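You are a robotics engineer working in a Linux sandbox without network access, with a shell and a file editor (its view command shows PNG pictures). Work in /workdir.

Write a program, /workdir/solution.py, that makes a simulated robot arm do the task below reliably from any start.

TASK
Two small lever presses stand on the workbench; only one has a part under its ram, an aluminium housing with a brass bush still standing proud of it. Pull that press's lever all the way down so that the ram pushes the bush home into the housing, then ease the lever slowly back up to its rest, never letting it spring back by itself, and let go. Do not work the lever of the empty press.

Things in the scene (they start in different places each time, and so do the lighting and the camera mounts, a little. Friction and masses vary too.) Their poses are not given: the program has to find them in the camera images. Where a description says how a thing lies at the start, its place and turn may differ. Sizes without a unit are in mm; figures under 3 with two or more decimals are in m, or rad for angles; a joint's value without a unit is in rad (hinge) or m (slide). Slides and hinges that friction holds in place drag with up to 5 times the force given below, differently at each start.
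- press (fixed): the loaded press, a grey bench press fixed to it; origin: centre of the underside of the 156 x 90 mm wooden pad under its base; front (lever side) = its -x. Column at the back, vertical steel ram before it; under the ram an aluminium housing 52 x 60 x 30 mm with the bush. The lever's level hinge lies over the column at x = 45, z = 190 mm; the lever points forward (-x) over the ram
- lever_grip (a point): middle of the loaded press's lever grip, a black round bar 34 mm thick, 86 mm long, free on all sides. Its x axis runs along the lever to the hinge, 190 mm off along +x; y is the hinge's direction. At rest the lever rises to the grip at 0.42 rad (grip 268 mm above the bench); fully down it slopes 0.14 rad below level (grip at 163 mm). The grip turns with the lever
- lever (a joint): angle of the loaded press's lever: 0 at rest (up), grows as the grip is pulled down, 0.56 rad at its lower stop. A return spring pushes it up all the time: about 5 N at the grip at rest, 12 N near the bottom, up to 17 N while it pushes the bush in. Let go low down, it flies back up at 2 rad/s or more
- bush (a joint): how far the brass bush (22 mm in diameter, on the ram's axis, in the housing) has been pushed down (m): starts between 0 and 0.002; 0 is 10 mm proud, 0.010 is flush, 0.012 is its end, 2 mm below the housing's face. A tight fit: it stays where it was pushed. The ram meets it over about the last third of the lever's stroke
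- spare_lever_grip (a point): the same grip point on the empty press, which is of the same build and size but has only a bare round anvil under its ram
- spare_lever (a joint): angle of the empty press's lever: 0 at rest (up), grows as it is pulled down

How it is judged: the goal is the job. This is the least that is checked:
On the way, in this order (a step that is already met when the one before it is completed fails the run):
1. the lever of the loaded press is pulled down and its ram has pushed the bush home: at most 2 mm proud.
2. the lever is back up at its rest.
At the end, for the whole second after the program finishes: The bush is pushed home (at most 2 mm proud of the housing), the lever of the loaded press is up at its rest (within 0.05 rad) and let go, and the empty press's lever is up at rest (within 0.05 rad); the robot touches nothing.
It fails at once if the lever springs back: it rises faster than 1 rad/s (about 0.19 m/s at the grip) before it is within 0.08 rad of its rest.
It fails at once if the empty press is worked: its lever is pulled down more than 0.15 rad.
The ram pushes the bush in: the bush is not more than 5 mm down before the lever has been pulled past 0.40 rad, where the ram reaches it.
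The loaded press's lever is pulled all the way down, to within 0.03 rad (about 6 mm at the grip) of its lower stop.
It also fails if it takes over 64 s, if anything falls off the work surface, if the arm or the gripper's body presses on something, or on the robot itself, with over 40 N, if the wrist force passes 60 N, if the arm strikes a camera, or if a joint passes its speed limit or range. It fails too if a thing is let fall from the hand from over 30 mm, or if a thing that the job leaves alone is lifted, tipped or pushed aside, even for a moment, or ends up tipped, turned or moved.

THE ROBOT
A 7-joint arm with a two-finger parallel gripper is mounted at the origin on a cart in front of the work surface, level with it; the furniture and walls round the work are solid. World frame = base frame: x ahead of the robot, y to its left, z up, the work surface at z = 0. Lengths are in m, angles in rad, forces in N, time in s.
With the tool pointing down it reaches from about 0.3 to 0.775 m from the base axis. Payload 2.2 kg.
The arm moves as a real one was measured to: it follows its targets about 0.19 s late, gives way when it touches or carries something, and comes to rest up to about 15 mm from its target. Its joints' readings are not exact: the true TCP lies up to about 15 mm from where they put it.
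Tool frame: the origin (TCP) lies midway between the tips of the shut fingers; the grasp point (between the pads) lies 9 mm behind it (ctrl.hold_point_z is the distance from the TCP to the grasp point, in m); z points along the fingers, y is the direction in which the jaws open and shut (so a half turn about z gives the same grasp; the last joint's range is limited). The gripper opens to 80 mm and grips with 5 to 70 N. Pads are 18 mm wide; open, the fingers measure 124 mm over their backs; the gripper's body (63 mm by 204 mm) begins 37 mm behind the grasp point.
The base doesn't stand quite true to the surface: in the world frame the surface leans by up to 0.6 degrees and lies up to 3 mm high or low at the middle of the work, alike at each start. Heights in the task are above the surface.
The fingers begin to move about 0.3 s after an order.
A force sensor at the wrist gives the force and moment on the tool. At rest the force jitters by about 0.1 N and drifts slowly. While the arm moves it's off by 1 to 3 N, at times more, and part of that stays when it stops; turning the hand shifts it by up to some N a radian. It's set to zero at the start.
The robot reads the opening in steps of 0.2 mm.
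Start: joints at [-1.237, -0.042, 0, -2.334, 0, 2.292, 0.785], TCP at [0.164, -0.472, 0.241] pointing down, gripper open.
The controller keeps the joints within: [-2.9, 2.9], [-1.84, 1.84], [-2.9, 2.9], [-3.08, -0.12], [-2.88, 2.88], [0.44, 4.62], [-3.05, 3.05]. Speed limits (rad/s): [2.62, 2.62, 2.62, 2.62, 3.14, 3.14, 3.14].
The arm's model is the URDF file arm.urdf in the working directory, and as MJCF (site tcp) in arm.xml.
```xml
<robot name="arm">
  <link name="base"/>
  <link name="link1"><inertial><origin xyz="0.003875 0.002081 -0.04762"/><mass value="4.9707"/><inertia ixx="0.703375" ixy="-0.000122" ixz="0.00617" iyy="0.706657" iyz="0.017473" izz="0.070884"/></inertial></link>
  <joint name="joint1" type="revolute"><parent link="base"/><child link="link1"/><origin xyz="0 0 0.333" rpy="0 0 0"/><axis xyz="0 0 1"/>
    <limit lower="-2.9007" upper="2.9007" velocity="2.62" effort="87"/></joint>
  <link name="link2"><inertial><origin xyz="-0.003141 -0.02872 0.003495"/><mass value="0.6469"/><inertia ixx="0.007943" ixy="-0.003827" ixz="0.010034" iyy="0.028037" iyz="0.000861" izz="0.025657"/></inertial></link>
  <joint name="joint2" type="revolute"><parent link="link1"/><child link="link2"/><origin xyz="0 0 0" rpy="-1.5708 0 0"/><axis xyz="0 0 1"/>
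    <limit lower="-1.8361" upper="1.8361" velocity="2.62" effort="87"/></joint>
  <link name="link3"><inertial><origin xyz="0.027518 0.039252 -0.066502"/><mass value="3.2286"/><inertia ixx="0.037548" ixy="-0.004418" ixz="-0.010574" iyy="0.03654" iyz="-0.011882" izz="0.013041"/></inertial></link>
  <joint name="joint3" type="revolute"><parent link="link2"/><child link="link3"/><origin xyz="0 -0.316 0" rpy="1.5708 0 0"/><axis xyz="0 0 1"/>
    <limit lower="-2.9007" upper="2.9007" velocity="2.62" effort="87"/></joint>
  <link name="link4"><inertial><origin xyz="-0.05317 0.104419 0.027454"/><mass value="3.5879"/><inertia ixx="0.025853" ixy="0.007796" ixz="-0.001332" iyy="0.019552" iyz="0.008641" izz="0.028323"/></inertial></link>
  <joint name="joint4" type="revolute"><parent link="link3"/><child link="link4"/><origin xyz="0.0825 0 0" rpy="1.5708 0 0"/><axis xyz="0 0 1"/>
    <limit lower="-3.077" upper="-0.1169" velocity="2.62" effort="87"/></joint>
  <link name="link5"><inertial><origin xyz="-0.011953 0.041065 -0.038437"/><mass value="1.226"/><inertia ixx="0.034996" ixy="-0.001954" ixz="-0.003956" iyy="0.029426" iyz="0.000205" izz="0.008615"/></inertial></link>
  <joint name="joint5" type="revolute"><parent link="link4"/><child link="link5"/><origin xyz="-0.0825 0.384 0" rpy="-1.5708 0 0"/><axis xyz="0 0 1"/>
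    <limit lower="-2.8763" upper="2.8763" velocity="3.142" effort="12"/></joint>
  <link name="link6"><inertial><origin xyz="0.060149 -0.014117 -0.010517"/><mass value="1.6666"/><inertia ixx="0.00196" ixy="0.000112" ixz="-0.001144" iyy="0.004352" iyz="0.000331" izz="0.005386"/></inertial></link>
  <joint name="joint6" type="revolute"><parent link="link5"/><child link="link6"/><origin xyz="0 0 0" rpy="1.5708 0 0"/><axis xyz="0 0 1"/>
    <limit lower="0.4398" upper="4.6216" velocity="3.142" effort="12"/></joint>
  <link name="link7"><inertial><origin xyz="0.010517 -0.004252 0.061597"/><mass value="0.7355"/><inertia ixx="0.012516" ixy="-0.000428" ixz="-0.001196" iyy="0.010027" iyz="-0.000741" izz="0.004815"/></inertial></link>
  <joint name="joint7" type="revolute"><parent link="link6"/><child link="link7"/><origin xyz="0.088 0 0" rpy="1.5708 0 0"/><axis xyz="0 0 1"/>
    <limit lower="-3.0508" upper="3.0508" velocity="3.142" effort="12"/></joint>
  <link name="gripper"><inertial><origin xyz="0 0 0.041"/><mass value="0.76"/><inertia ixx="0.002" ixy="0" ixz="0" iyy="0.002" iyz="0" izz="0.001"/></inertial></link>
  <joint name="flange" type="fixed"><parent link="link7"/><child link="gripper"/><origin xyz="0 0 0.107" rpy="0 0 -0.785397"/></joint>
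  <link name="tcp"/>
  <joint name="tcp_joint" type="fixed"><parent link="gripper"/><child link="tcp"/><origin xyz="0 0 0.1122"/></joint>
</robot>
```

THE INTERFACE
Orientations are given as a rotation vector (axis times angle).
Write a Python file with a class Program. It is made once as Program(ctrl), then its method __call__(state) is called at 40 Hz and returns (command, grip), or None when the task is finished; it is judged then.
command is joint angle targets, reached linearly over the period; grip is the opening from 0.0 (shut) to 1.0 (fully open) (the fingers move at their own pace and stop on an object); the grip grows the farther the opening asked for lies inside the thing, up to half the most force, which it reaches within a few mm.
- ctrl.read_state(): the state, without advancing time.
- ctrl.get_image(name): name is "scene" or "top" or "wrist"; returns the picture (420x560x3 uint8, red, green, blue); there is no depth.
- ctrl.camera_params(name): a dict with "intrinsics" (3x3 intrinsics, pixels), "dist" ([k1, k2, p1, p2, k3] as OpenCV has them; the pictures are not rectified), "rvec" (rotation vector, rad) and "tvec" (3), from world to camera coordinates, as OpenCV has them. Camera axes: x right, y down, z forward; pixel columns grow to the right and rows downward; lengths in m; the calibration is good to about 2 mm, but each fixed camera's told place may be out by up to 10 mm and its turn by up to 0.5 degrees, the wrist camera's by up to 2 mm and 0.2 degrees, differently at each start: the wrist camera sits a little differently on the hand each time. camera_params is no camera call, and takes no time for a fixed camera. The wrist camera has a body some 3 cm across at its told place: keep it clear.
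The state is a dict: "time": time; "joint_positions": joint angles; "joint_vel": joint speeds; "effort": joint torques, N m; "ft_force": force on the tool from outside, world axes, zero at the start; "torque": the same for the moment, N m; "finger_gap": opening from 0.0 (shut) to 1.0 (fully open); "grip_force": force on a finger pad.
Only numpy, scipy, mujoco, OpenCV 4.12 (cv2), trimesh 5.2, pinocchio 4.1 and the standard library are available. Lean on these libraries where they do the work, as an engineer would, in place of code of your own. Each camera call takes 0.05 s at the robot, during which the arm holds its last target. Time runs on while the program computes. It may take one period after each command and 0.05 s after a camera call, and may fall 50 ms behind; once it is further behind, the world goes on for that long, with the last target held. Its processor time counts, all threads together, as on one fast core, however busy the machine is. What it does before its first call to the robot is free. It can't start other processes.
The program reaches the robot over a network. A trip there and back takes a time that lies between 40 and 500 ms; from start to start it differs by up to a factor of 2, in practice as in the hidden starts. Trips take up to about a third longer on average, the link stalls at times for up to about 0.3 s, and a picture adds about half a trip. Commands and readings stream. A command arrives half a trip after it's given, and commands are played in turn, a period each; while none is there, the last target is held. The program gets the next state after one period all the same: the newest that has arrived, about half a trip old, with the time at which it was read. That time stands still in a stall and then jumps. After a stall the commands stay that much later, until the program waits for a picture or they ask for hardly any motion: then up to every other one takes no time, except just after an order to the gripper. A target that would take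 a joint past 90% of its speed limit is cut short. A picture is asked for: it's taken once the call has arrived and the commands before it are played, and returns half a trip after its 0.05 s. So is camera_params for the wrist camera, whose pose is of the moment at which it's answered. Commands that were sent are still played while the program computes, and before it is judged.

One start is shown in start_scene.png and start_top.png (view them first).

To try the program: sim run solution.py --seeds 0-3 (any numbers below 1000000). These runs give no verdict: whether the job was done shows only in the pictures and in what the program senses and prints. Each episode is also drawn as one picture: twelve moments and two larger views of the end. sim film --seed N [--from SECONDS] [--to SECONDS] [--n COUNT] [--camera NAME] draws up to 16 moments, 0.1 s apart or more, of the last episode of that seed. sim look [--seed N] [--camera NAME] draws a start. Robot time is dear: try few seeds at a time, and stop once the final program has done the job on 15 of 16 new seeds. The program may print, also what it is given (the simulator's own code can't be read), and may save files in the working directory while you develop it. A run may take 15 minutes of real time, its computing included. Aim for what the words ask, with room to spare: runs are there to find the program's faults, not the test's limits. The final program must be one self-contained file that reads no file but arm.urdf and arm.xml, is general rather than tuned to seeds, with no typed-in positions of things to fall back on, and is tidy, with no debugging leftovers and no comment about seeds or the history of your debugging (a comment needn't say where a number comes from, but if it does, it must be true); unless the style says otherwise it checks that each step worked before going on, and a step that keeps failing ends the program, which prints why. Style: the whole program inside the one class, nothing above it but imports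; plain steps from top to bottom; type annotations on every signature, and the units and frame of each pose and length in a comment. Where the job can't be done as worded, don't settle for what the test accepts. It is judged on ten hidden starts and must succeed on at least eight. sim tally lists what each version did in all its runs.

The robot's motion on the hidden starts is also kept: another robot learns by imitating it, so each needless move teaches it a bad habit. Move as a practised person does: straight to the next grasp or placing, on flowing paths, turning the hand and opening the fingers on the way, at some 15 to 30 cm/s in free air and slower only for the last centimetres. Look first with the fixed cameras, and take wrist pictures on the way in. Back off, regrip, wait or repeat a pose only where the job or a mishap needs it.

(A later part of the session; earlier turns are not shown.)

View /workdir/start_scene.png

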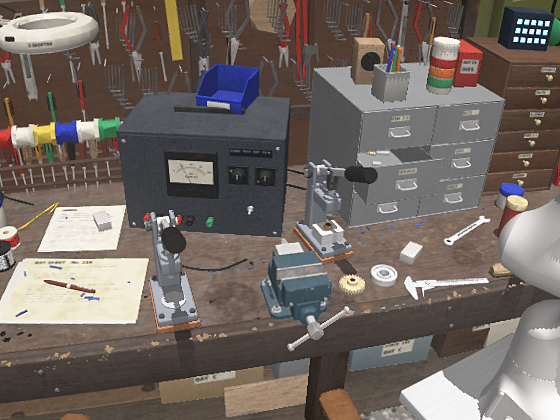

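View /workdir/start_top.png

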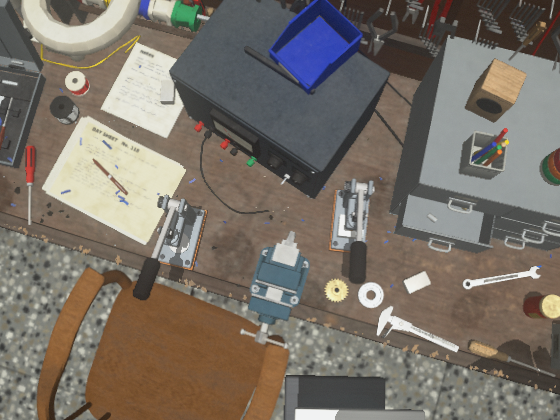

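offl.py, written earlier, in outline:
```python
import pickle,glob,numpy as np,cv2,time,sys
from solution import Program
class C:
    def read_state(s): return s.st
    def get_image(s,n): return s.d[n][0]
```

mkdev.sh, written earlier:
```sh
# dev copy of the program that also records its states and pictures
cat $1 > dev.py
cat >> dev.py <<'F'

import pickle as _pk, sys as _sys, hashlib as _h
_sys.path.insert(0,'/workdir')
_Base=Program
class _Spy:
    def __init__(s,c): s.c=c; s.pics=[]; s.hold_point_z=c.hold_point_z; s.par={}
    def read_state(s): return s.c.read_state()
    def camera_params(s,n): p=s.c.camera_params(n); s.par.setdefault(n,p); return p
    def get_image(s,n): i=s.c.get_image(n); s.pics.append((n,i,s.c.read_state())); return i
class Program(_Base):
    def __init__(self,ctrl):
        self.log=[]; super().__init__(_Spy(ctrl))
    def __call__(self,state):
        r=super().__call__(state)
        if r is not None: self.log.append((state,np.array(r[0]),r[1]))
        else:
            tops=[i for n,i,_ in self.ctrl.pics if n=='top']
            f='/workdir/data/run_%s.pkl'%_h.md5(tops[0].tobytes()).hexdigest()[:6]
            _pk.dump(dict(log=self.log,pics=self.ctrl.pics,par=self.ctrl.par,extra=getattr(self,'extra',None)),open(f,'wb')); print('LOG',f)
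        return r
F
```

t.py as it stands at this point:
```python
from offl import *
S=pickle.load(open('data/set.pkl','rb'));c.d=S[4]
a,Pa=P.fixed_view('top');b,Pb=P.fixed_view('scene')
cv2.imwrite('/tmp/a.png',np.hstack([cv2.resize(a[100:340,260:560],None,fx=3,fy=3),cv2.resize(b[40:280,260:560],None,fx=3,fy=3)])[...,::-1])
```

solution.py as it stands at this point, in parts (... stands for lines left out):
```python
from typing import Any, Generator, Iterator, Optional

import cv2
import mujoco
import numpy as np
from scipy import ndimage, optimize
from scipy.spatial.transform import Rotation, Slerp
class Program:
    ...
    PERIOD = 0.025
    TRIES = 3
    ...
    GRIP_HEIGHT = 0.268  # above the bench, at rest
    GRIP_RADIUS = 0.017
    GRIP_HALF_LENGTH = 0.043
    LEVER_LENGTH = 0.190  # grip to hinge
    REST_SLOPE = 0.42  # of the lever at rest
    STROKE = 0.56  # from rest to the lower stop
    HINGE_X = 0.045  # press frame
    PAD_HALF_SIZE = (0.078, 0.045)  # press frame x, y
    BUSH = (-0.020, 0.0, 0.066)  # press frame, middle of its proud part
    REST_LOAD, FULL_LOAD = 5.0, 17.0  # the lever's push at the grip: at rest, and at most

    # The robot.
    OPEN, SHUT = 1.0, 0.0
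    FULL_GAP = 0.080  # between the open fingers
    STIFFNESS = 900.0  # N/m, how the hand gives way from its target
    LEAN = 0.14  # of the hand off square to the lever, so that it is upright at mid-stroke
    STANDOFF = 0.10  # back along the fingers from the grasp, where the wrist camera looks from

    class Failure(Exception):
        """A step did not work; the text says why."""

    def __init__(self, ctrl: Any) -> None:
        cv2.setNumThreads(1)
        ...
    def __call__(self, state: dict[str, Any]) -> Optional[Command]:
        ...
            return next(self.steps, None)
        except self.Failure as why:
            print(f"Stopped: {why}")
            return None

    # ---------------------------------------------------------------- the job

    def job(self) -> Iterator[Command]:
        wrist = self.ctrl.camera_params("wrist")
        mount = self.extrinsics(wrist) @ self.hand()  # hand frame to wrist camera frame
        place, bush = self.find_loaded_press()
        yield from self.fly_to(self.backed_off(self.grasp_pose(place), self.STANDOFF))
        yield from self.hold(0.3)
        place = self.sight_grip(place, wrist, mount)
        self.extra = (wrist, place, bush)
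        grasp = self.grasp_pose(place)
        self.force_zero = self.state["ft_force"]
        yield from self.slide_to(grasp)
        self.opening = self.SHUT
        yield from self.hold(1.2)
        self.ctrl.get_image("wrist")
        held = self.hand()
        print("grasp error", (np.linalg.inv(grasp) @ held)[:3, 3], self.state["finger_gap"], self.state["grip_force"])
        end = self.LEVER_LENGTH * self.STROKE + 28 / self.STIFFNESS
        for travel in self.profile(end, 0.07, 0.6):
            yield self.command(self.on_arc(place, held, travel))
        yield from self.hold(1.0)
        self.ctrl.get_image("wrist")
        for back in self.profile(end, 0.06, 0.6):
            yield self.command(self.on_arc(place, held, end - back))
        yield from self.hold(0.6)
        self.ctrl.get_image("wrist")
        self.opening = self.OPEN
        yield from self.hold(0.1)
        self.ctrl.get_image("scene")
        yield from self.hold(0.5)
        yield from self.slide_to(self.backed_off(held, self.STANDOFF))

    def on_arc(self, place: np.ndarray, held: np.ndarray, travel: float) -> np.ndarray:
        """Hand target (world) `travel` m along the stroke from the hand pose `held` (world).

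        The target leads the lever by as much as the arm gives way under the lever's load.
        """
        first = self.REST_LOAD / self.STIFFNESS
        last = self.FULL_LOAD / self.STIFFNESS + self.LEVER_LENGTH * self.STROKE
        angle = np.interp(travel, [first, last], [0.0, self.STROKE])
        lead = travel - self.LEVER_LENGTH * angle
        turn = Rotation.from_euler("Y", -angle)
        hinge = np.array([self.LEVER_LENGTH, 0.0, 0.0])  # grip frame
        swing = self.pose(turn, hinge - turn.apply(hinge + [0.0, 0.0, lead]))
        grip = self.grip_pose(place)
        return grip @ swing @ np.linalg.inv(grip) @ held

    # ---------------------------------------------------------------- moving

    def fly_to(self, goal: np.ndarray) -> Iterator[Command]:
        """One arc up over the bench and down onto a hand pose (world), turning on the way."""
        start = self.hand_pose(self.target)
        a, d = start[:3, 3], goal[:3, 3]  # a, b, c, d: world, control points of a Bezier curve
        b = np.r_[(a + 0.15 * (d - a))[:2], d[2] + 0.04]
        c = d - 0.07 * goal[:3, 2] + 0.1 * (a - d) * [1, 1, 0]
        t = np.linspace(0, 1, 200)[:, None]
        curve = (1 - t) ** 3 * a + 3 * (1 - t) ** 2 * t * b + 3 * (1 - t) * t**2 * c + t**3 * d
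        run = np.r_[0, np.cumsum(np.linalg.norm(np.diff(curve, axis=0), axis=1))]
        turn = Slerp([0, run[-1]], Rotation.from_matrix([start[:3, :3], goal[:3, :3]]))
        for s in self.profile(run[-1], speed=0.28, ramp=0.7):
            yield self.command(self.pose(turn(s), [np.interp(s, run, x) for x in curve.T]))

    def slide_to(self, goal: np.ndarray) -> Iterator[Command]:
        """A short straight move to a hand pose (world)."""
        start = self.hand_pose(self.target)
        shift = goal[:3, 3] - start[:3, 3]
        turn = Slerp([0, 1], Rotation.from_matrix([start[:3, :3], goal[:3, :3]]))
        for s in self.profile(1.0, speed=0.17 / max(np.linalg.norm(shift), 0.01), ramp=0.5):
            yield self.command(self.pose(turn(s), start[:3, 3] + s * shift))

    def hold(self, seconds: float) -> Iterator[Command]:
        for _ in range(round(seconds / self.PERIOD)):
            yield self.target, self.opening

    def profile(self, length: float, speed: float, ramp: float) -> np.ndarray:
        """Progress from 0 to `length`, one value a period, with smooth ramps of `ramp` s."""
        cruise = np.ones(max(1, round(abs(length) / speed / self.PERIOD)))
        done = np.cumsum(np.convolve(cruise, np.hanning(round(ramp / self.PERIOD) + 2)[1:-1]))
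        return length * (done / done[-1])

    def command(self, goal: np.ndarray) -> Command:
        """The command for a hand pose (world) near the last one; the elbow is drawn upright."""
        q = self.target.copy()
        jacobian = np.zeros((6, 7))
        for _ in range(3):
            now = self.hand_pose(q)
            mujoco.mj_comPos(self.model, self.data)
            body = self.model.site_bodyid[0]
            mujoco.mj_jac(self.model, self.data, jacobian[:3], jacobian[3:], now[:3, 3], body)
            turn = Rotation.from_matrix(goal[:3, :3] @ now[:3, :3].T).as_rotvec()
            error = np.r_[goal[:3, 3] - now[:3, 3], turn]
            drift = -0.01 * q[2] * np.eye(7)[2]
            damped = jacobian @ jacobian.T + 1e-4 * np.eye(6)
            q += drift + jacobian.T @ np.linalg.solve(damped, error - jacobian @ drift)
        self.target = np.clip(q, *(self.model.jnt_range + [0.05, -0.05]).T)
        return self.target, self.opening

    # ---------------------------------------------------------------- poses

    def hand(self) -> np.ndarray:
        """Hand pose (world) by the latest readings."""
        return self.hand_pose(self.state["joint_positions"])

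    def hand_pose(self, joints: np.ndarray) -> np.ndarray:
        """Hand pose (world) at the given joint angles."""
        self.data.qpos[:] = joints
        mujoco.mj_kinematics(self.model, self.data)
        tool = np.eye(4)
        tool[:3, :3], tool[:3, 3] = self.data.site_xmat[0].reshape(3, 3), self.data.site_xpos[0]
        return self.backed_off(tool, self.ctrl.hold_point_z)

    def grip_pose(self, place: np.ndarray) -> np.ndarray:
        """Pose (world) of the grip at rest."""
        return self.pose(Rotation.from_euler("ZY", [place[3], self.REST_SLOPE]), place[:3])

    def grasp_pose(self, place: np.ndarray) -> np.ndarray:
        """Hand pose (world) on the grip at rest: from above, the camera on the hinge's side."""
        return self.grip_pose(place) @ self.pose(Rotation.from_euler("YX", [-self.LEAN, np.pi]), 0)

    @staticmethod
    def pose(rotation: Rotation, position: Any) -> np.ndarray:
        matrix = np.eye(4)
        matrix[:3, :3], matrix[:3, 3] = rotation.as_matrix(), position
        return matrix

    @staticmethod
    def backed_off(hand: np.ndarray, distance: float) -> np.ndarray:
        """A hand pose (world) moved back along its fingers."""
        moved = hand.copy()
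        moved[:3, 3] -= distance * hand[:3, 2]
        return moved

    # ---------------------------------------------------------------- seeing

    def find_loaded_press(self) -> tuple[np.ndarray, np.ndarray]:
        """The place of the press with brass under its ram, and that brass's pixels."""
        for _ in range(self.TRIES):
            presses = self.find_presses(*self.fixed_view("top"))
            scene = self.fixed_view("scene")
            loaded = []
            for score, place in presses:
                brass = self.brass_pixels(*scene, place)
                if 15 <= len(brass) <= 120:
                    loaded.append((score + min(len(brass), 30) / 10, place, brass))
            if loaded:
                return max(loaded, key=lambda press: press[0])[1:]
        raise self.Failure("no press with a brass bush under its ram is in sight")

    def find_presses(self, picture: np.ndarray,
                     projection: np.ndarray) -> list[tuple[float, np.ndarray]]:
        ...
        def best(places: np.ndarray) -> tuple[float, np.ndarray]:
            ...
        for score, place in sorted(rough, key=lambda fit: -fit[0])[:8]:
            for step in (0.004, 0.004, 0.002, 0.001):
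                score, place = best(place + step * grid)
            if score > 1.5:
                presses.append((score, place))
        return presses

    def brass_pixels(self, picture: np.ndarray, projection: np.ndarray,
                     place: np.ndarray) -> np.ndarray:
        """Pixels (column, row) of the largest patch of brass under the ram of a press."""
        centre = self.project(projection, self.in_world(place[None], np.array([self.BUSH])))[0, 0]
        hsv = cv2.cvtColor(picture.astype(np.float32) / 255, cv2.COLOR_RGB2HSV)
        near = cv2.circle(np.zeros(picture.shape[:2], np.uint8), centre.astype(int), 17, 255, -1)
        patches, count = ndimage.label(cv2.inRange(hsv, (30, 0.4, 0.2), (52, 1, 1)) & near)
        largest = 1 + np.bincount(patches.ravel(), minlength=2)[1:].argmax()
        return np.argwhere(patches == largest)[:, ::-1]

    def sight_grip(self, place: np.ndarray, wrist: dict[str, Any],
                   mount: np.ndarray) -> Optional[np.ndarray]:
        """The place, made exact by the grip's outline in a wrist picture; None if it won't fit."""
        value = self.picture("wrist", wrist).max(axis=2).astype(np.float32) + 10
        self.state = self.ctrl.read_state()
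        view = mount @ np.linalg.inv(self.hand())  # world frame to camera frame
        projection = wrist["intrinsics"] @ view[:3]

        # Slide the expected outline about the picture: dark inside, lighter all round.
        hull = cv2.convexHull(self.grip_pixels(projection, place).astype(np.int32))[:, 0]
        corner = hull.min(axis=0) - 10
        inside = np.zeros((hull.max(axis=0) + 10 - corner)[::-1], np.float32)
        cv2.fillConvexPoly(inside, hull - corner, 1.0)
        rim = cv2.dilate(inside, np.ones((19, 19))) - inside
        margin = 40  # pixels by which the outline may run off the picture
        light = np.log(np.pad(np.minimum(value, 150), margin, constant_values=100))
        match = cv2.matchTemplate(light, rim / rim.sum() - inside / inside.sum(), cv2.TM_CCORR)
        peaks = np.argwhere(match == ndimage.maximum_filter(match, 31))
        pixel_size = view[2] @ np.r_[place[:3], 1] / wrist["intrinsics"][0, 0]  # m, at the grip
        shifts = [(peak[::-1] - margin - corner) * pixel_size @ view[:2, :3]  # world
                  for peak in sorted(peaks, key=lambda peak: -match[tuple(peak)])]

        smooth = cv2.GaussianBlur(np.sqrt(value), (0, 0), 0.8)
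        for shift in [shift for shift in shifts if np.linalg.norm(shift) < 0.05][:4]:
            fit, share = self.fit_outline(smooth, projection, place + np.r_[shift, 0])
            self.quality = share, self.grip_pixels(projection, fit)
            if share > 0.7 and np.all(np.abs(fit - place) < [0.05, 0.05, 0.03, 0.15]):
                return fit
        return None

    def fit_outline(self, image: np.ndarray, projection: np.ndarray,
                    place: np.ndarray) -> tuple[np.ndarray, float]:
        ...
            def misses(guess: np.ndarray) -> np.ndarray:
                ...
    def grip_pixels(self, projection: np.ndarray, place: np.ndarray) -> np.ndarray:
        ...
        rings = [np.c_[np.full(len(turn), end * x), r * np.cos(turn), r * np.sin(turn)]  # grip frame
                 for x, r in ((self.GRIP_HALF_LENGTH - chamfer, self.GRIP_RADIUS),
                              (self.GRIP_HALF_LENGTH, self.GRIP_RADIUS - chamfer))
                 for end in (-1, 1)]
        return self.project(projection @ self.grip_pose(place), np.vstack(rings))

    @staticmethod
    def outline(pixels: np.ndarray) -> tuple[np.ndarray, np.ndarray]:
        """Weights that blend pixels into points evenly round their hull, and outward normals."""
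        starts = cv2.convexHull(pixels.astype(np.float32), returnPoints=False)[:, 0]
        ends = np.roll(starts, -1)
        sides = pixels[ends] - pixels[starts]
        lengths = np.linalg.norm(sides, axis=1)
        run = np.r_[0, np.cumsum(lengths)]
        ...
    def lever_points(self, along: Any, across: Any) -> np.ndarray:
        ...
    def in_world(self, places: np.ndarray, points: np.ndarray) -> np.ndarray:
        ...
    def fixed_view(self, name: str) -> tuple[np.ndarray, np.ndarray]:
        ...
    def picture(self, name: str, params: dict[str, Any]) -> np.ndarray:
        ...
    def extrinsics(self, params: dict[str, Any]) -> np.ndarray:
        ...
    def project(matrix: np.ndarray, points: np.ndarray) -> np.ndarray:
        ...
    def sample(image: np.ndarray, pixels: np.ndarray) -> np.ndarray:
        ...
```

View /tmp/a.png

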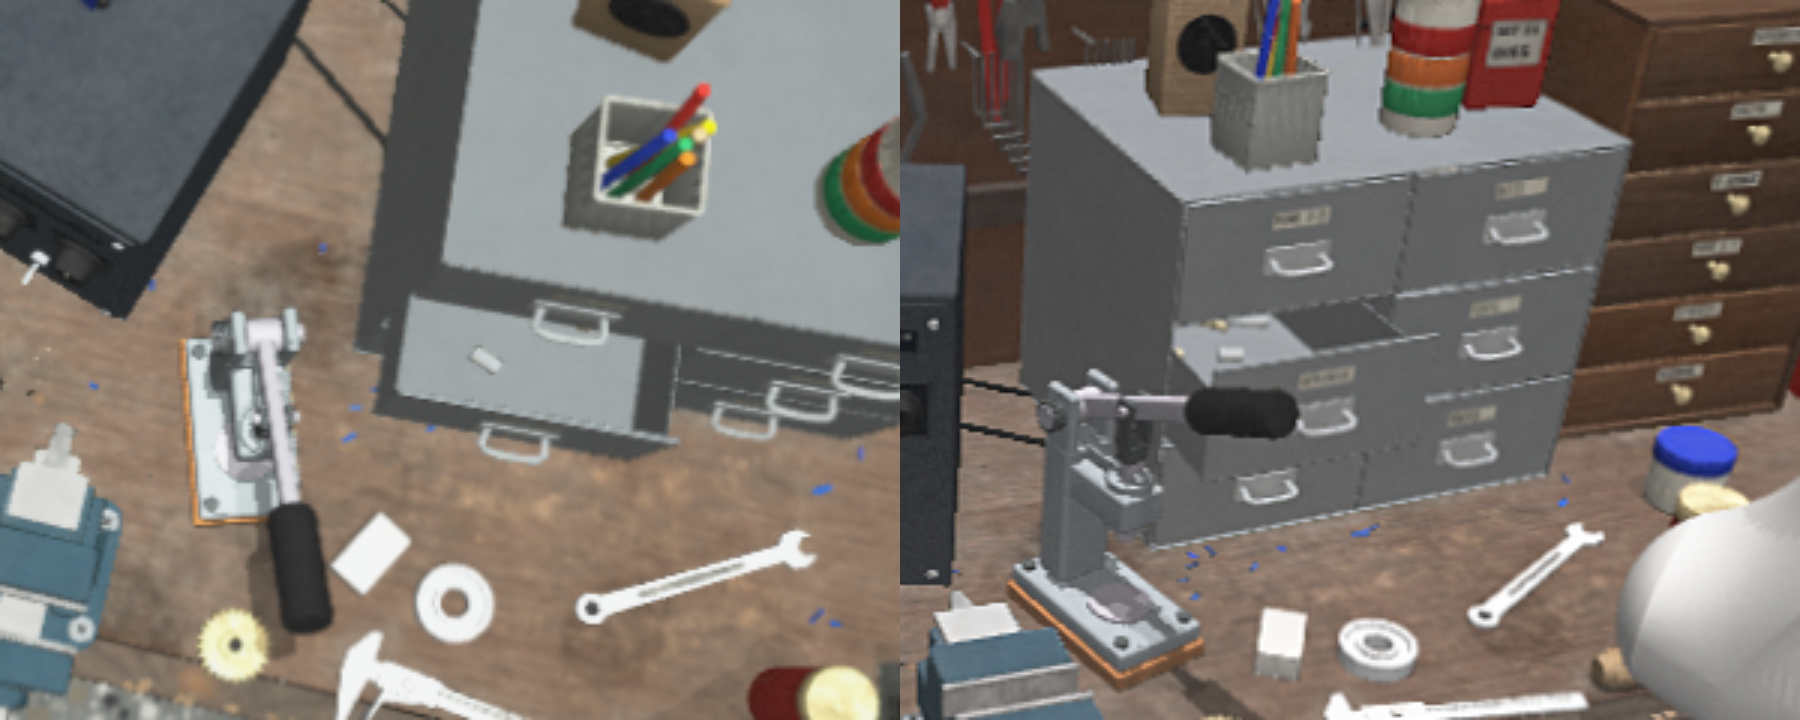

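```bash
cd /workdir; python - <<'E'
s=open('solution.py').read()
a=s.index("    def job(self)");b=s.index("    def on_arc")
s=s[:a]+'''    def job(self) -> Iterator[Command]:
        """The whole job; a stroke that leaves the bush proud is made again."""
        wrist = self.ctrl.camera_params("wrist")
        mount = self.extrinsics(wrist) @ self.hand()  # hand frame to wrist camera frame
        place, proud_area = self.find_loaded_press()
        seen_from_afar = place
        yield from self.fly_to(self.backed_off(self.grasp_pose(place), self.STANDOFF))

        for _ in range(self.TRIES):
            place = yield from self.take_grip(place, wrist, mount)
            held = self.hand()
            travel, at_stop = yield from self.pull_down(place, held)
            yield from self.ease_up(place, held, travel)

            # The bush is looked at while the fingers open: once home, only its rim shows.
            self.opening = self.OPEN
            yield from self.hold(0.1)
            area = self.brass_area(*self.fixed_view("scene"), seen_from_afar)
            yield from self.withdraw(place)
            if at_stop and area < 0.7 * proud_area:
                print("Done: the bush is home and the lever is back at its rest.")
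                return
        raise self.Failure("the bush stays proud" if at_stop else "the lever won't reach its stop")

    def take_grip(self, place: np.ndarray, wrist: dict[str, Any],
                  mount: np.ndarray) -> Generator[Command, None, np.ndarray]:
        """From the standoff: sight the grip, go down and close on it. Returns its exact place."""
        for _ in range(self.TRIES):
            yield from self.hold(0.3)  # the arm trails its targets; the picture needs it still
            sighted = self.sight_grip(place, wrist, mount)
            if sighted is None:
                why = "the wrist camera can't make out the lever's grip"
                continue
            place = sighted
            self.force_zero = self.state["ft_force"]

            descent = self.line_to(self.grasp_pose(place))
            for step, hand in enumerate(descent):
                if np.linalg.norm(self.force()) > 12:
                    break
                if (len(descent) - step) * self.PERIOD < 0.3:  # the fingers start this late
                    self.opening = self.SHUT
                yield self.command(hand)
            else:
                yield from self.wait_until(lambda: self.state["grip_force"] > 20, 2.5)
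                miss = np.linalg.norm((self.hand() - self.grasp_pose(place))[:3, 3])
                if self.holding() and miss < 0.018:
                    return place
            why = "the fingers don't get hold of the lever's grip"
            yield from self.withdraw(place)
        raise self.Failure(why)

    def pull_down(self, place: np.ndarray,
                  held: np.ndarray) -> Generator[Command, None, tuple[float, bool]]:
        """Pull the lever onto its stop. Returns the target's travel (m), and whether it got there.

        `held` is the hand pose (world) that was read on the grip at rest.
        """
        def pushing() -> float:
            normal = Rotation.from_euler("ZY", [place[3], self.REST_SLOPE - self.STROKE])
            return self.force() @ normal.apply([0, 0, 1])

        def at_stop() -> bool:
            # Far enough round, and pushed back harder than the spring and the bush can push.
            angle, excess = self.lever_angle(place, held), pushing() - self.FULL_LOAD
            return excess > 2 and angle > self.STROKE - 0.02 or excess > 12 and angle > 0.5

        sag = -self.grip_pose(place)[:3, 2] @ (held - self.grasp_pose(place))[:3, 3]
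        goal = sag + self.LEVER_LENGTH * self.STROKE + self.STOP_LOAD / self.STIFFNESS
        travel, speed = 0.0, 0.085
        for _ in range(4):
            for travel in travel + self.profile(goal - travel, speed, ramp=0.7):
                yield self.command(self.on_arc(place, travel))
                if np.linalg.norm(self.force()) > self.FORCE_LIMIT:
                    return travel, at_stop()
            if (yield from self.wait_until(at_stop, 0.9)):
                return travel, True
            goal, speed = goal + 0.006, 0.03
        return travel, False

    def ease_up(self, place: np.ndarray, held: np.ndarray, travel: float) -> Iterator[Command]:
        """Lead the lever slowly back to its rest from the target's `travel` (m), still holding it."""
        for goal in (-0.002, -0.008, -0.014):
            for travel in travel + self.profile(goal - travel, speed=0.065, ramp=0.5):
                yield self.command(self.on_arc(place, travel))
            if (yield from self.wait_until(lambda: self.lever_angle(place, held) < 0.025, 1.0)):
                return
        raise self.Failure("the lever won't come back to its rest, so it is not let go")

    def withdraw(self, place: np.ndarray) -> Iterator[Command]:
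        """Open the fingers and go back to the standoff over the grip."""
        self.opening = self.OPEN
        if not (yield from self.wait_until(lambda: self.gap() > 2 * self.GRIP_RADIUS + 0.005, 3.0)):
            raise self.Failure("the fingers don't open")
        for hand in self.line_to(self.backed_off(self.grasp_pose(place), self.STANDOFF)):
            yield self.command(hand)
        if not (yield from self.wait_until(
                lambda: np.linalg.norm(self.hand()[:3, 3] - place[:3]) > 0.06, 2.0)):
            raise self.Failure("the hand doesn't come clear of the lever")

    # ---------------------------------------------------------------- feeling

    def force(self) -> np.ndarray:
        """Force (world) on the hand."""
        return self.state["ft_force"] - self.force_zero

    def gap(self) -> float:
        return self.state["finger_gap"] * self.FULL_GAP

    def holding(self) -> bool:
        return self.state["grip_force"] > 20 and abs(self.gap() - 2 * self.GRIP_RADIUS) < 0.004

    def lever_angle(self, place: np.ndarray, held: np.ndarray) -> float:
        """How far the hand has gone down round the hinge from the hand pose `held` (world)."""
        x, _, z = self.grip_pose(place)[:3, :3].T @ (self.hand() - held)[:3, 3]  # grip frame
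        return float(np.arctan2(-z, self.LEVER_LENGTH - x))

    # ---------------------------------------------------------------- moving

'''+s[b:]
s=s.replace('''place: np.ndarray, held: np.ndarray, travel: float) -> np.ndarray:
        """Hand target (world) `travel` m along the stroke from the hand pose `held` (world).''','''place: np.ndarray, travel: float) -> np.ndarray:
        """Hand target (world) `travel` m along the stroke from the grasp.''')
s=s.replace('''np.linalg.inv(grip) @ held

    # ---------------------------------------------------------------- moving
''','''np.linalg.inv(grip) @ self.grasp_pose(place)
''')
a=s.index("    def slide_to");b=s.index("    def profile")
s=s[:a]+'''    def line_to(self, goal: np.ndarray) -> list[np.ndarray]:
        """Hand poses (world), one a period, on a short straight move to the pose `goal`."""
        start = self.hand_pose(self.target)
        shift = goal[:3, 3] - start[:3, 3]
        turn = Slerp([0, 1], Rotation.from_matrix([start[:3, :3], goal[:3, :3]]))
        shares = self.profile(1.0, speed=0.17 / max(np.linalg.norm(shift), 0.01), ramp=0.5)
        return [self.pose(turn(share), start[:3, 3] + share * shift) for share in shares]

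    def hold(self, seconds: float) -> Iterator[Command]:
        for _ in range(round(seconds / self.PERIOD)):
            yield self.target, self.opening

    def wait_until(self, met: Callable[[], bool], seconds: float) -> Generator[Command, None, bool]:
        """Keep the targets until the readings meet a condition; False if not within `seconds`."""
        deadline = self.state["time"] + seconds
        while not met() and self.state["time"] < deadline:
            yield self.target, self.opening
        return met()

'''+s[b:]
s=s.replace("import Any, Generator","import Any, Callable, Generator")
s=s.replace('''        return self.grip_pose(place) @ self.pose(Rotation.from_euler("YX", [-self.LEAN, np.pi]), 0)
''','''        turn = Rotation.from_euler("YX", [-self.LEAN, np.pi])
        return self.grip_pose(place) @ self.pose(turn, [0.0, 0.0, self.SAG])
''').replace('"""Hand pose (world) on the grip','"""Hand target (world) on the grip')
s=s.replace('''    LEAN =''','''    SAG = 0.005  # by which the hand comes to rest below its target
    STOP_LOAD = 32.0  # asked of the arm at the stop; its own friction takes up part of that
    FORCE_LIMIT = 42.0  # at the wrist, beyond which the pull goes no further
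    LEAN =''')
s=s.replace('''tuple[np.ndarray, np.ndarray]:
        """The place of the press with brass under its ram, and that brass's pixels."""''','''tuple[np.ndarray, int]:
        """The place of the press with brass under its ram, and that brass's area in pixels."""''')
s=s.replace('''                brass = self.brass_pixels(*scene, place)
                if 15 <= len(brass) <= 120:
                    loaded.append((score + min(len(brass), 30) / 10, place, brass))''','''                area = self.brass_area(*scene, place)
                if 15 <= area <= 120:
                    loaded.append((score + min(area, 30) / 10, place, area))''')
s=s.replace('''    def brass_pixels(self, picture: np.ndarray, projection: np.ndarray,
                     place: np.ndarray) -> np.ndarray:
        """Pixels (column, row) of the largest''','''    def brass_area(self, picture: np.ndarray, projection: np.ndarray, place: np.ndarray) -> int:
        """Area in pixels of the largest''')
s=s.replace('''patches, count = ndimage''','patches, _ = ndimage').replace('''        largest = 1 + np.bincount(patches.ravel(), minlength=2)[1:].argmax()
        return np.argwhere(patches == largest)[:, ::-1]
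''','''        return int(np.bincount(patches.ravel(), minlength=2)[1:].max())
''')
s=s.replace("            self.quality = share, self.grip_pixels(projection, fit)\n","")
open('solution.py','w').write(s)
E
cat > t.py <<'E'
from offl import *
import mujoco
S=pickle.load(open('data/set.pkl','rb'));c.d=S[4]
a,Pa=P.fixed_view('top');b,Pb=P.fixed_view('scene')
def tri(p,q):
    X=cv2.triangulatePoints(Pa,Pb,np.array([[p[0]/3+260],[p[1]/3+100]]),np.array([[q[0]/3+260],[q[1]/3+40]]));return (X[:3]/X[3]).ravel()
A,B,Cc,D,E=tri((441,263),(283,203)),tri((357,349),(250,547)),tri((678,440),(538,336)),tri((397,397),(312,376)),tri((598,200),(355,83));print(A,B,Cc,D,E)
ey=(D-Cc)*[1,1,0];ey/=np.linalg.norm(ey);ex=np.array([ey[1],-ey[0],0]);M=np.array([ex,ey,[0,0,1]])
def box(X,corner,size,top):
    L=(X-corner*[1,1,0])@M.T;lo=np.array([0,-size[1],0]);hi=np.array([size[0],0,top]);return np.linalg.norm(np.maximum(0,np.maximum(lo-L,L-hi)),axis=1)
def dist(X): return np.min([box(X,A,(.3,.4),A[2]),box(X,D,(.1,.17),D[2]),box(X,D-.025*ex-.05*ey,(.03,.06),D[2]-.03),box(X,E,(.07,.07),E[2]+.07),box(X,A-.025*ex-.06*ey,(.03,.06),A[2]-.04)],0)
body=np.mgrid[-.032:.0321:3j,-.102:.1021:9j,-.105:-.037:3j].reshape(3,-1).T;fing=np.mgrid[-.01:.011:2j,-.062:.0621:2j,-.037:.009:2j].reshape(3,-1).T
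cam=np.mgrid[.05:.086:2j,-.025:.015:2j,-.1:-.065:2j].reshape(3,-1).T;pts=np.r_[body,fing,cam]
res=[]
for i,p in enumerate(np.load('data/poses.npy')):
    place=np.array([p[0],p[1],.268,p[2]]);P.target=c.st['joint_positions'].copy();Q=[];err=0
    Q=[q for q,_ in P.fly_to(P.backed_off(P.grasp_pose(place),.1))];n=len(Q)
    for h in P.line_to(P.grasp_pose(place))+[P.on_arc(place,t) for t in P.profile(.125,.085,.7)]:
        Q.append(P.command(h)[0]);err=max(err,np.abs(P.hand_pose(Q[-1])-h).max())
    Q=np.array(Q);dd=[];dw=[]
    for q in Q[::3]:
        h=P.hand_pose(q);dd.append(dist(pts@h[:3,:3].T+h[:3,3]).min());dw.append(dist(np.r_[P.data.xpos[5:8],[h[:3,3]-.13*h[:3,2]]]).min()-.06)
    res.append([i//2,*p,min(dd),np.argmin(dd)*3-n,min(dw),err,np.min(np.minimum(Q-P.model.jnt_range[:,0],P.model.jnt_range[:,1]-Q)),np.abs(np.diff(Q,axis=0)).max()*40])
res=np.array(res);print(res[np.argsort(res[:,4])[:10]]);print(res.min(0),res.max(0),sep='\n')
E
python t.py
```

```text
[ 0.6283 -0.0573  0.3387] [ 0.6278 -0.0623  0.0129] [ 0.5188 -0.2443  0.2273] [ 0.558  -0.0476  0.2228] [ 0.6489 -0.1356  0.4151]
[[  1.       0.4703  -0.0233   0.797    0.     100.       0.065    0.       0.4699   0.9795]
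 [ 10.       0.52    -0.0355   0.2858   0.      92.       0.0371   0.       0.548    0.747 ]
 [ 60.       0.4905  -0.0676   0.7127   0.      91.       0.0462   0.       0.546    0.9095]
 [ 68.       0.5194  -0.0084   0.2298   0.     101.       0.0447   0.       0.5297   0.7794]
 [ 34.       0.5121   0.0082   0.0444   0.0022 128.       0.0579   0.       0.4921   0.8156]
 [ 35.       0.4531  -0.0643   0.709    0.0022 127.       0.0734   0.       0.4294   1.0138]
 [ 57.       0.4654  -0.0499   0.5236   0.0022 127.       0.0712   0.       0.4259   1.0141]
 [ 49.       0.4725  -0.0818   0.4952   0.0022 127.       0.062    0.       0.4667   0.9778]
 [ 47.       0.4824  -0.0277   0.3258   0.0022 127.       0.0697   0.       0.4348   0.8257]
 [ 53.       0.4798  -0.0498   0.5032   0.0022 126.       0.0611   0.       0.466    0.9608]]
[   0.        0.3918   -0.0818   -0.608     0.     -103.        0.0371    0.        0.1995    0.7065]
[ 71.       0.568    0.5085   1.0392   0.2415 128.       0.28     0.       0.6986   1.3416]
```

```bash
cd /workdir; cat > t2.py <<'E'
from offl import *
S=pickle.load(open('data/set.pkl','rb'));c.d=S[2]
a,Pa=P.fixed_view('top');b,Pb=P.fixed_view('scene')
cv2.imwrite('/tmp/a.png',np.hstack([cv2.resize(a[165:265,380:500],None,fx=8,fy=8,interpolation=cv2.INTER_CUBIC),cv2.resize(b[120:220,320:440],None,fx=8,fy=8,interpolation=cv2.INTER_CUBIC)])[...,::-1])
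E
python t2.py; sim film --seed 1 --from 9 --to 10 --n 4 --camera top
```

View /tmp/a.png

```text
picture: /workdir/pics/part_0_1.png
```

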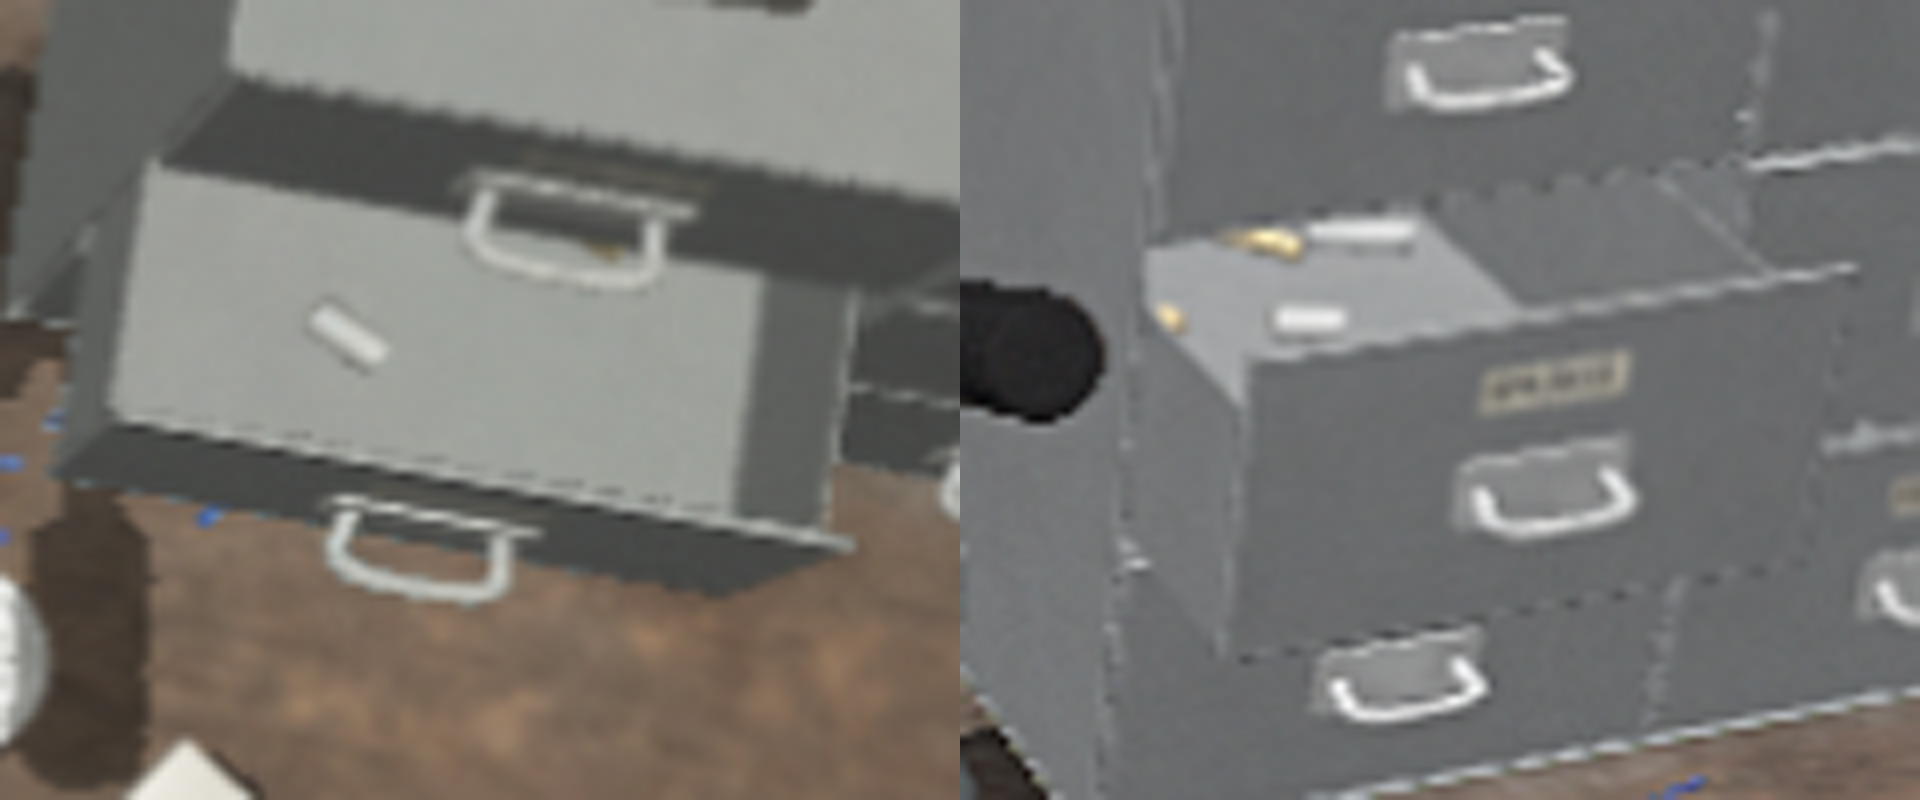

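```bash
cd /workdir; cat > t2.py <<'E'
from offl import *
S=pickle.load(open('data/set.pkl','rb'));c.d=S[2]
a0,_=P.fixed_view('top');b0,_=P.fixed_view('scene')
pa=(np.array([(112,418),(853,546),(420,588),(232,72),(570,276)])-3.5)/8+[380,165]
pb=(np.array([(288,358),(895,268),(610,527),(0,0),(545,100)])-3.5)/8+[320,120];pb[3]=(345.5,104)
def mv(i0,i1,p,box):
    g=lambda i:cv2.cvtColor(i,cv2.COLOR_RGB2GRAY)
    x0,y0,x1,y1=box;r=cv2.matchTemplate(g(i1),g(i0)[y0:y1,x0:x1],cv2.TM_CCOEFF_NORMED);return p+np.array(cv2.minMaxLoc(r)[3])-[x0,y0]
X=[]
for s in range(12):
    c.d=S[s];a,Pa=P.fixed_view('top');b,Pb=P.fixed_view('scene')
    x=cv2.triangulatePoints(Pa,Pb,mv(a0,a,pa,(395,170,490,245)).T,mv(b0,b,pb,(350,110,440,200)).T);X.append((x[:3]/x[3]).T)
print(np.median(X,0),np.std(X,0))
E
python t2.py
```

```text
[[ 0.5699 -0.0543  0.223 ]
 [ 0.5318 -0.2559  0.2232]
 [ 0.5304 -0.1542  0.1608]
 [ 0.6351 -0.0581  0.3477]
 [ 0.5977 -0.1653  0.2704]] [[0.008  0.1002 0.0993]
 [0.0068 0.1172 0.1137]
 [0.0075 0.1108 0.1149]
 [0.0089 0.0979 0.087 ]
 [0.0085 0.1094 0.1034]]
```

```bash
cd /workdir; cat > clr.py <<'E'
from offl import *
from scipy.spatial.transform import Rotation as R
D=np.array([.57,-.054,.223]);Cc=np.array([.532,-.256,.223]);A=np.array([.635,-.058,.348]);E=np.array([.655,-.135,.42])
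ey=(D-Cc)*[1,1,0];ey/=np.linalg.norm(ey);ex=np.array([ey[1],-ey[0],0]);M=np.array([ex,ey,[0,0,1]])
def box(X,corner,size,top):
    L=(X-corner*[1,1,0])@M.T;lo=np.array([0,-size[1],0]);hi=np.array([size[0],0,top]);q=np.maximum(lo-L,L-hi);return np.linalg.norm(np.maximum(0,q),axis=1)+np.minimum(q.max(1),0)
def dist(X): return np.min([box(X,A,(.3,.4),A[2]),box(X,D,(.1,.205),D[2]),box(X,D-.025*ex-.08*ey,(.03,.05),.168),box(X,E,(.07,.07),.49),box(X,A-.022*ex-.08*ey,(.03,.05),.278)],0)
body=np.mgrid[-.0315:.0315:5j,-.102:.102:21j,-.105:-.037:8j].reshape(3,-1).T;fing=np.mgrid[-.01:.011:2j,-.062:.0621:2j,-.037:.009:2j].reshape(3,-1).T
cam=np.mgrid[.05:.086:2j,-.025:.015:2j,-.1:-.065:2j].reshape(3,-1).T;pts=np.r_[body,fing,cam]
if __name__=='__main__':
  poses=np.load('data/poses.npy');poses=poses[poses[:,1]<.2]
  for out,lean,roll in[(0,.14,0),(.015,.14,0),(.02,.14,0),(.02,.25,0),(.025,.25,0),(.02,.14,.2),(.02,.14,-.2),(.02,.25,.2),(.02,.25,-.2)]:
    r=[]
    for p in poses:
        G=P.grip_pose(np.array([p[0],p[1],.268,p[2]]));H=P.pose(R.from_euler('XYX',[roll,-lean,np.pi]),[-out,0,0]);dd=[]
        for a in np.linspace(0,.56,8):
            t=R.from_euler('Y',-a);h=G@P.pose(t,[.19,0,0]-t.apply([.19,0,0]))@H;dd.append(dist(pts@h[:3,:3].T+h[:3,3]).min())
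        r.append(min(dd))
    print(out,lean,roll,np.sort(r)[:10]*1e3//1,poses[np.argmin(r)])
E
python clr.py
```

```text
0 0.14 0 [-8. -1. 10. 14. 18. 20. 28. 31. 34. 36.] [ 0.4905 -0.0676  0.7127]
0.015 0.14 0 [ 0. 13. 23. 23. 30. 32. 38. 42. 44. 45.] [ 0.4905 -0.0676  0.7127]
0.02 0.14 0 [ 3. 17. 25. 28. 34. 36. 41. 43. 45. 47.] [ 0.4905 -0.0676  0.7127]
0.02 0.25 0 [ 6. 21. 28. 32. 37. 39. 44. 47. 51. 51.] [ 0.4905 -0.0676  0.7127]
0.025 0.25 0 [ 9. 26. 31. 37. 41. 43. 45. 49. 53. 54.] [ 0.4905 -0.0676  0.7127]
0.02 0.14 0.2 [-3. 11. 14. 17. 18. 19. 19. 23. 28. 28.] [ 0.4905 -0.0676  0.7127]
0.02 0.14 -0.2 [14. 26. 36. 36. 42. 44. 52. 55. 60. 60.] [ 0.4905 -0.0676  0.7127]
0.02 0.25 0.2 [-1. 14. 15. 20. 21. 22. 23. 27. 32. 35.] [ 0.4905 -0.0676  0.7127]
0.02 0.25 -0.2 [16. 30. 40. 41. 42. 44. 53. 55. 60. 65.] [ 0.4905 -0.0676  0.7127]
```

```bash
cd /workdir; python - <<'E'
s=open('solution.py').read()
a=s.index("    def grasp_pose");b=s.index("    @staticmethod\n    def pose")
s=s[:a]+'''    def grasp_pose(self, place: np.ndarray) -> np.ndarray:
        """Hand target (world) on the grip at rest: from above, the camera on the hinge's side.

        The hand takes the outer half of the grip and leans towards the robot's base, which
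        keeps its wide body away from whatever stands behind the press.
        """
        askew = np.arctan2(place[1], place[0]) - place[3]  # of the lever to the arm
        turn = Rotation.from_euler("XYX", [self.ROLL * np.sin(askew), -self.PITCH, np.pi])
        spot = [self.LEVER_LENGTH - self.GRASP_RADIUS, 0.0, self.SAG]  # grip frame
        return self.grip_pose(place) @ self.pose(turn, spot)

'''+s[b:]
s=s.replace("    LEAN = 0.14  # of the hand off square to the lever, so that it is upright at mid-stroke\n","    GRASP_RADIUS = 0.210  # from the hinge to the grasp\n    PITCH, ROLL = 0.2, 0.3  # the hand's lean off square to the lever; its most lean about it\n")
s=s.replace("self.LEVER_LENGTH * self.STROKE","self.GRASP_RADIUS * self.STROKE").replace("np.arctan2(-z, self.LEVER_LENGTH - x)","np.arctan2(-z, self.GRASP_RADIUS - x)").replace("travel - self.LEVER_LENGTH * angle","travel - self.GRASP_RADIUS * angle")
s=s.replace("STOP_LOAD = 32.0","STOP_LOAD = 31.0")
open('solution.py','w').write(s)
E
cat > t.py <<'E'
from clr import *
res=[]
for i,p in enumerate(np.load('data/poses.npy')):
    place=np.array([p[0],p[1],.268,p[2]]);P.target=c.st['joint_positions'].copy();err=0
    Q=[q for q,_ in P.fly_to(P.backed_off(P.grasp_pose(place),.1))];n=len(Q)
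    P.STIFFNESS=1e9
    for h in P.line_to(P.grasp_pose(place))+[P.on_arc(place,t) for t in P.profile(.1176+.005,.085,.7)]:
        Q.append(P.command(h)[0]);err=max(err,np.abs(P.hand_pose(Q[-1])-h).max())
    Q=np.array(Q);dd=[];dw=[];low=1
    for q in Q[::3]:
        h=P.hand_pose(q);X=pts@h[:3,:3].T+h[:3,3];dd.append(dist(X).min());dw.append(dist(np.r_[P.data.xpos[5:8],[h[:3,3]-.13*h[:3,2]]]).min()-.06);low=min(low,X[:len(body),2].min())
    m=np.minimum(Q-P.model.jnt_range[:,0],P.model.jnt_range[:,1]-Q)
    res.append([i//2,*p,min(dd),np.argmin(dd)*3-n,min(dw),err,m.min(),m.min(0).argmin(),np.abs(np.diff(Q,axis=0)).max()*40,low,min(dd[:n//3])])
res=np.array(res);print(res[np.argsort(res[:,4])[:6]]);print(res[np.argsort(res[:,8])[:3]]);print(res.min(0),res.max(0),sep='\n')
E
python t.py
python - <<'E'
s=open('/workdir/mkdev.sh').read()
s=s.replace("    def __call__(self,state):\n","""    def sight_grip(self,place,*a):
        r=super().sight_grip(place,*a); self.extra=(None,r,place); return r
    def fit_outline(self,*a):
        r=super().fit_outline(*a); print('share %.2f'%r[1],end='; '); return r
    def brass_area(self,*a):
        r=super().brass_area(*a); print('area',r,end='; '); return r
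    def __call__(self,state):
""")
open('/workdir/mkdev.sh','w').write(s)
E
cat > an3.py <<'E'
from offl import *
from scipy.spatial.transform import Rotation as R
np.set_printoptions(precision=1,suppress=True,linewidth=170);U=[]
import os
for f in sorted(sys.argv[1:],key=os.path.getmtime):
    d=pickle.load(open(f,'rb'));_,place,p0=d['extra'];L=d['log']
    t=np.array([s['time'] for s,_,_ in L]);gf=np.array([s['grip_force'] for s,_,_ in L]);H=np.array([P.hand_pose(s['joint_positions']) for s,_,_ in L]);F=np.array([s['ft_force'] for s,_,_ in L]);g=np.array([x[2] for x in L])
    i0=np.argmax(gf>20);i1=np.nonzero(g==0)[0][-1];G=P.grip_pose(place);x=(H[:,:3,3]-H[i0,:3,3])@G[:3,:3];ang=np.arctan2(-x[:,2],.21-x[:,0])
    tt,ix=np.unique(t[i0:],return_index=True);aa=ang[i0:][ix];m=tt<=t[i1]+.5;rate=-(np.diff(aa)/np.diff(tt))[m[1:]]
    at=(H[i0,:3,3]-place[:3])@G[:3,:3]*1e3;Fn=np.linalg.norm(F,axis=1);bot=t[i0:i1][ang[i0:i1]>ang[i0:i1].max()-.004]
    print(f[9:15],(place*[1e3,1e3,1e3,57.3]).round(),'corr',(place-p0)*[1e3,1e3,1e3,57.3],'grasp',at,f'| t {t[i0]:.1f} {t[i1]:.1f} {t[-1]:.1f} max {ang[i0:i1].max():.3f} dwell {np.ptp(bot):.2f} end {ang[i1:][gf[i1:]>20][-1]:.3f} up {rate.max():.2f} Fpre {Fn[:i0].max():.1f} F {Fn.max():.1f} Frel {Fn[i1:].max():.1f}')
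    r=[]
    for n,i,s in d['pics']:
        if n=='scene':
            c.d={'scene':(i,d['par']['scene'])};im,pr=P.fixed_view('scene');u,v=P.project(pr,P.in_world(p0[None],np.array([P.BUSH])))[0,0].astype(int)
            r.append(cv2.resize(im[v-22:v+22,u-22:u+22],None,fx=5,fy=5,interpolation=cv2.INTER_CUBIC))
    U.append(np.vstack([r[0],r[-1]]))
U+=[0*U[0]]*(-len(U)%8);cv2.imwrite('/tmp/a.png',np.vstack([np.hstack(U[i:i+8]) for i in range(0,len(U),8)])[...,::-1])
E
mv data/run_* old/; bash mkdev.sh solution.py; sim run dev.py --seeds 60; sim run dev.py --seeds 10-11;  sim run dev.py --seeds 20; python an3.py data/run_*
```

View /tmp/a.png

```text
[[ 60.       0.4905  -0.0676   0.7127   0.0166 126.       0.097    0.       0.3827   3.       2.5474   0.1623   0.0945]
 [ 10.       0.52    -0.0355   0.2858   0.025  126.       0.0684   0.       0.418    3.       0.9335   0.175    0.0659]
 [ 68.       0.5194  -0.0084   0.2298   0.0345 105.       0.0761   0.       0.4101   3.       0.8434   0.1782   0.0785]
 [  1.       0.4703  -0.0233   0.797    0.0403 126.       0.1197   0.       0.3036   3.       2.8468   0.1623   0.1134]
 [ 43.       0.5387   0.0201  -0.2014   0.0413  25.       0.0643   0.       0.4731   3.       0.8327   0.1784   0.0696]
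 [ 53.       0.4798  -0.0498   0.5032   0.0425 125.       0.1093   0.       0.3161   3.       2.4187   0.168    0.0991]]
[[ 50.       0.4129  -0.0076   0.2334   0.1234 125.       0.1694   0.       0.0778   3.       0.9354   0.178    0.1599]
 [ 56.       0.4147   0.0423  -0.2094   0.1413  43.       0.1756   0.       0.0911   3.       0.94     0.1762   0.1536]
 [ 46.       0.4101  -0.0748   0.3869   0.1086 126.       0.1669   0.       0.0946   3.       1.1113   0.169    0.1518]]
[  0.       0.3918  -0.0818  -0.608    0.0166 -91.       0.0643   0.       0.0778   3.       0.7061   0.1551   0.0659]
[ 71.       0.568    0.5085   1.0392   0.2646 127.       0.3132   0.       0.6458   6.       2.8536   0.1856   0.2646]
seed 60: ran (15.68 s, 0.11 s of it while the program computed)
  peaks (forces smoothed over 0.04 s; joint_speed as a share of its limit): {'wrist_N': 31.51, 'joint_speed': 0.72}
  printed:
    area 35; area 0; area 35; area 0; share 1.00; area 7; Done: the bush is home and the lever is back at its rest.
    LOG /workdir/data/run_256ce7.pkl
seed 60 drawn, picture: /workdir/pics/film_18_60.png
1 run
seed 10: ran (15.92 s, 0.11 s of it while the program computed)
  peaks (forces smoothed over 0.04 s; joint_speed as a share of its limit): {'wrist_N': 28.51, 'joint_speed': 0.27}
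  printed:
    area 0; area 39; area 39; area 0; share 0.96; area 6; Done: the bush is home and the lever is back at its rest.
    LOG /workdir/data/run_0f6d75.pkl
seed 11: ran (16.54 s, 0.12 s of it while the program computed)
  peaks (forces smoothed over 0.04 s; joint_speed as a share of its limit): {'wrist_N': 25.96, 'joint_speed': 0.37}
  printed:
    area 0; area 49; area 0; area 49; share 0.97; area 27; Done: the bush is home and the lever is back at its rest.
    LOG /workdir/data/run_b29bcd.pkl
seed 10 drawn, picture: /workdir/pics/film_20_10.png
seed 11 drawn, picture: /workdir/pics/film_20_11.png
2 run
seed 20: stopped at 8.72 s: the force at the wrist passed 60 N (8.72 s, 0.11 s of it while the program computed)
  peaks (forces smoothed over 0.04 s; joint_speed as a share of its limit): {'wrist_N': 60.85, 'joint_speed': 0.69}
  printed:
    area 0; area 42; share 0.94; 
seed 20 drawn, picture: /workdir/pics/film_21_20.png
1 run
256ce7 [509. -79. 275.  41.] corr [-4.6 -4.7  6.6 -0.7] grasp [-18.1   3.2   0.8] | t 6.6 12.3 14.1 max 0.565 dwell 0.95 end 0.003 up 0.34 Fpre 17.9 F 41.2 Frel 7.4
0f6d75 [575. 341. 271. -20.] corr [ 6.3 -7.5  2.6  0.1] grasp [-17.4  -1.6  -0.8] | t 7.3 12.8 14.4 max 0.553 dwell 0.94 end 0.003 up 0.34 Fpre 9.7 F 38.8 Frel 4.4
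b29bcd [463. 501. 270. -30.] corr [19.2  0.2  2.4  0.5] grasp [-19.   -2.    0.5] | t 7.8 13.3 15.0 max 0.562 dwell 0.96 end -0.001 up 0.33 Fpre 13.0 F 34.3 Frel 5.2
```

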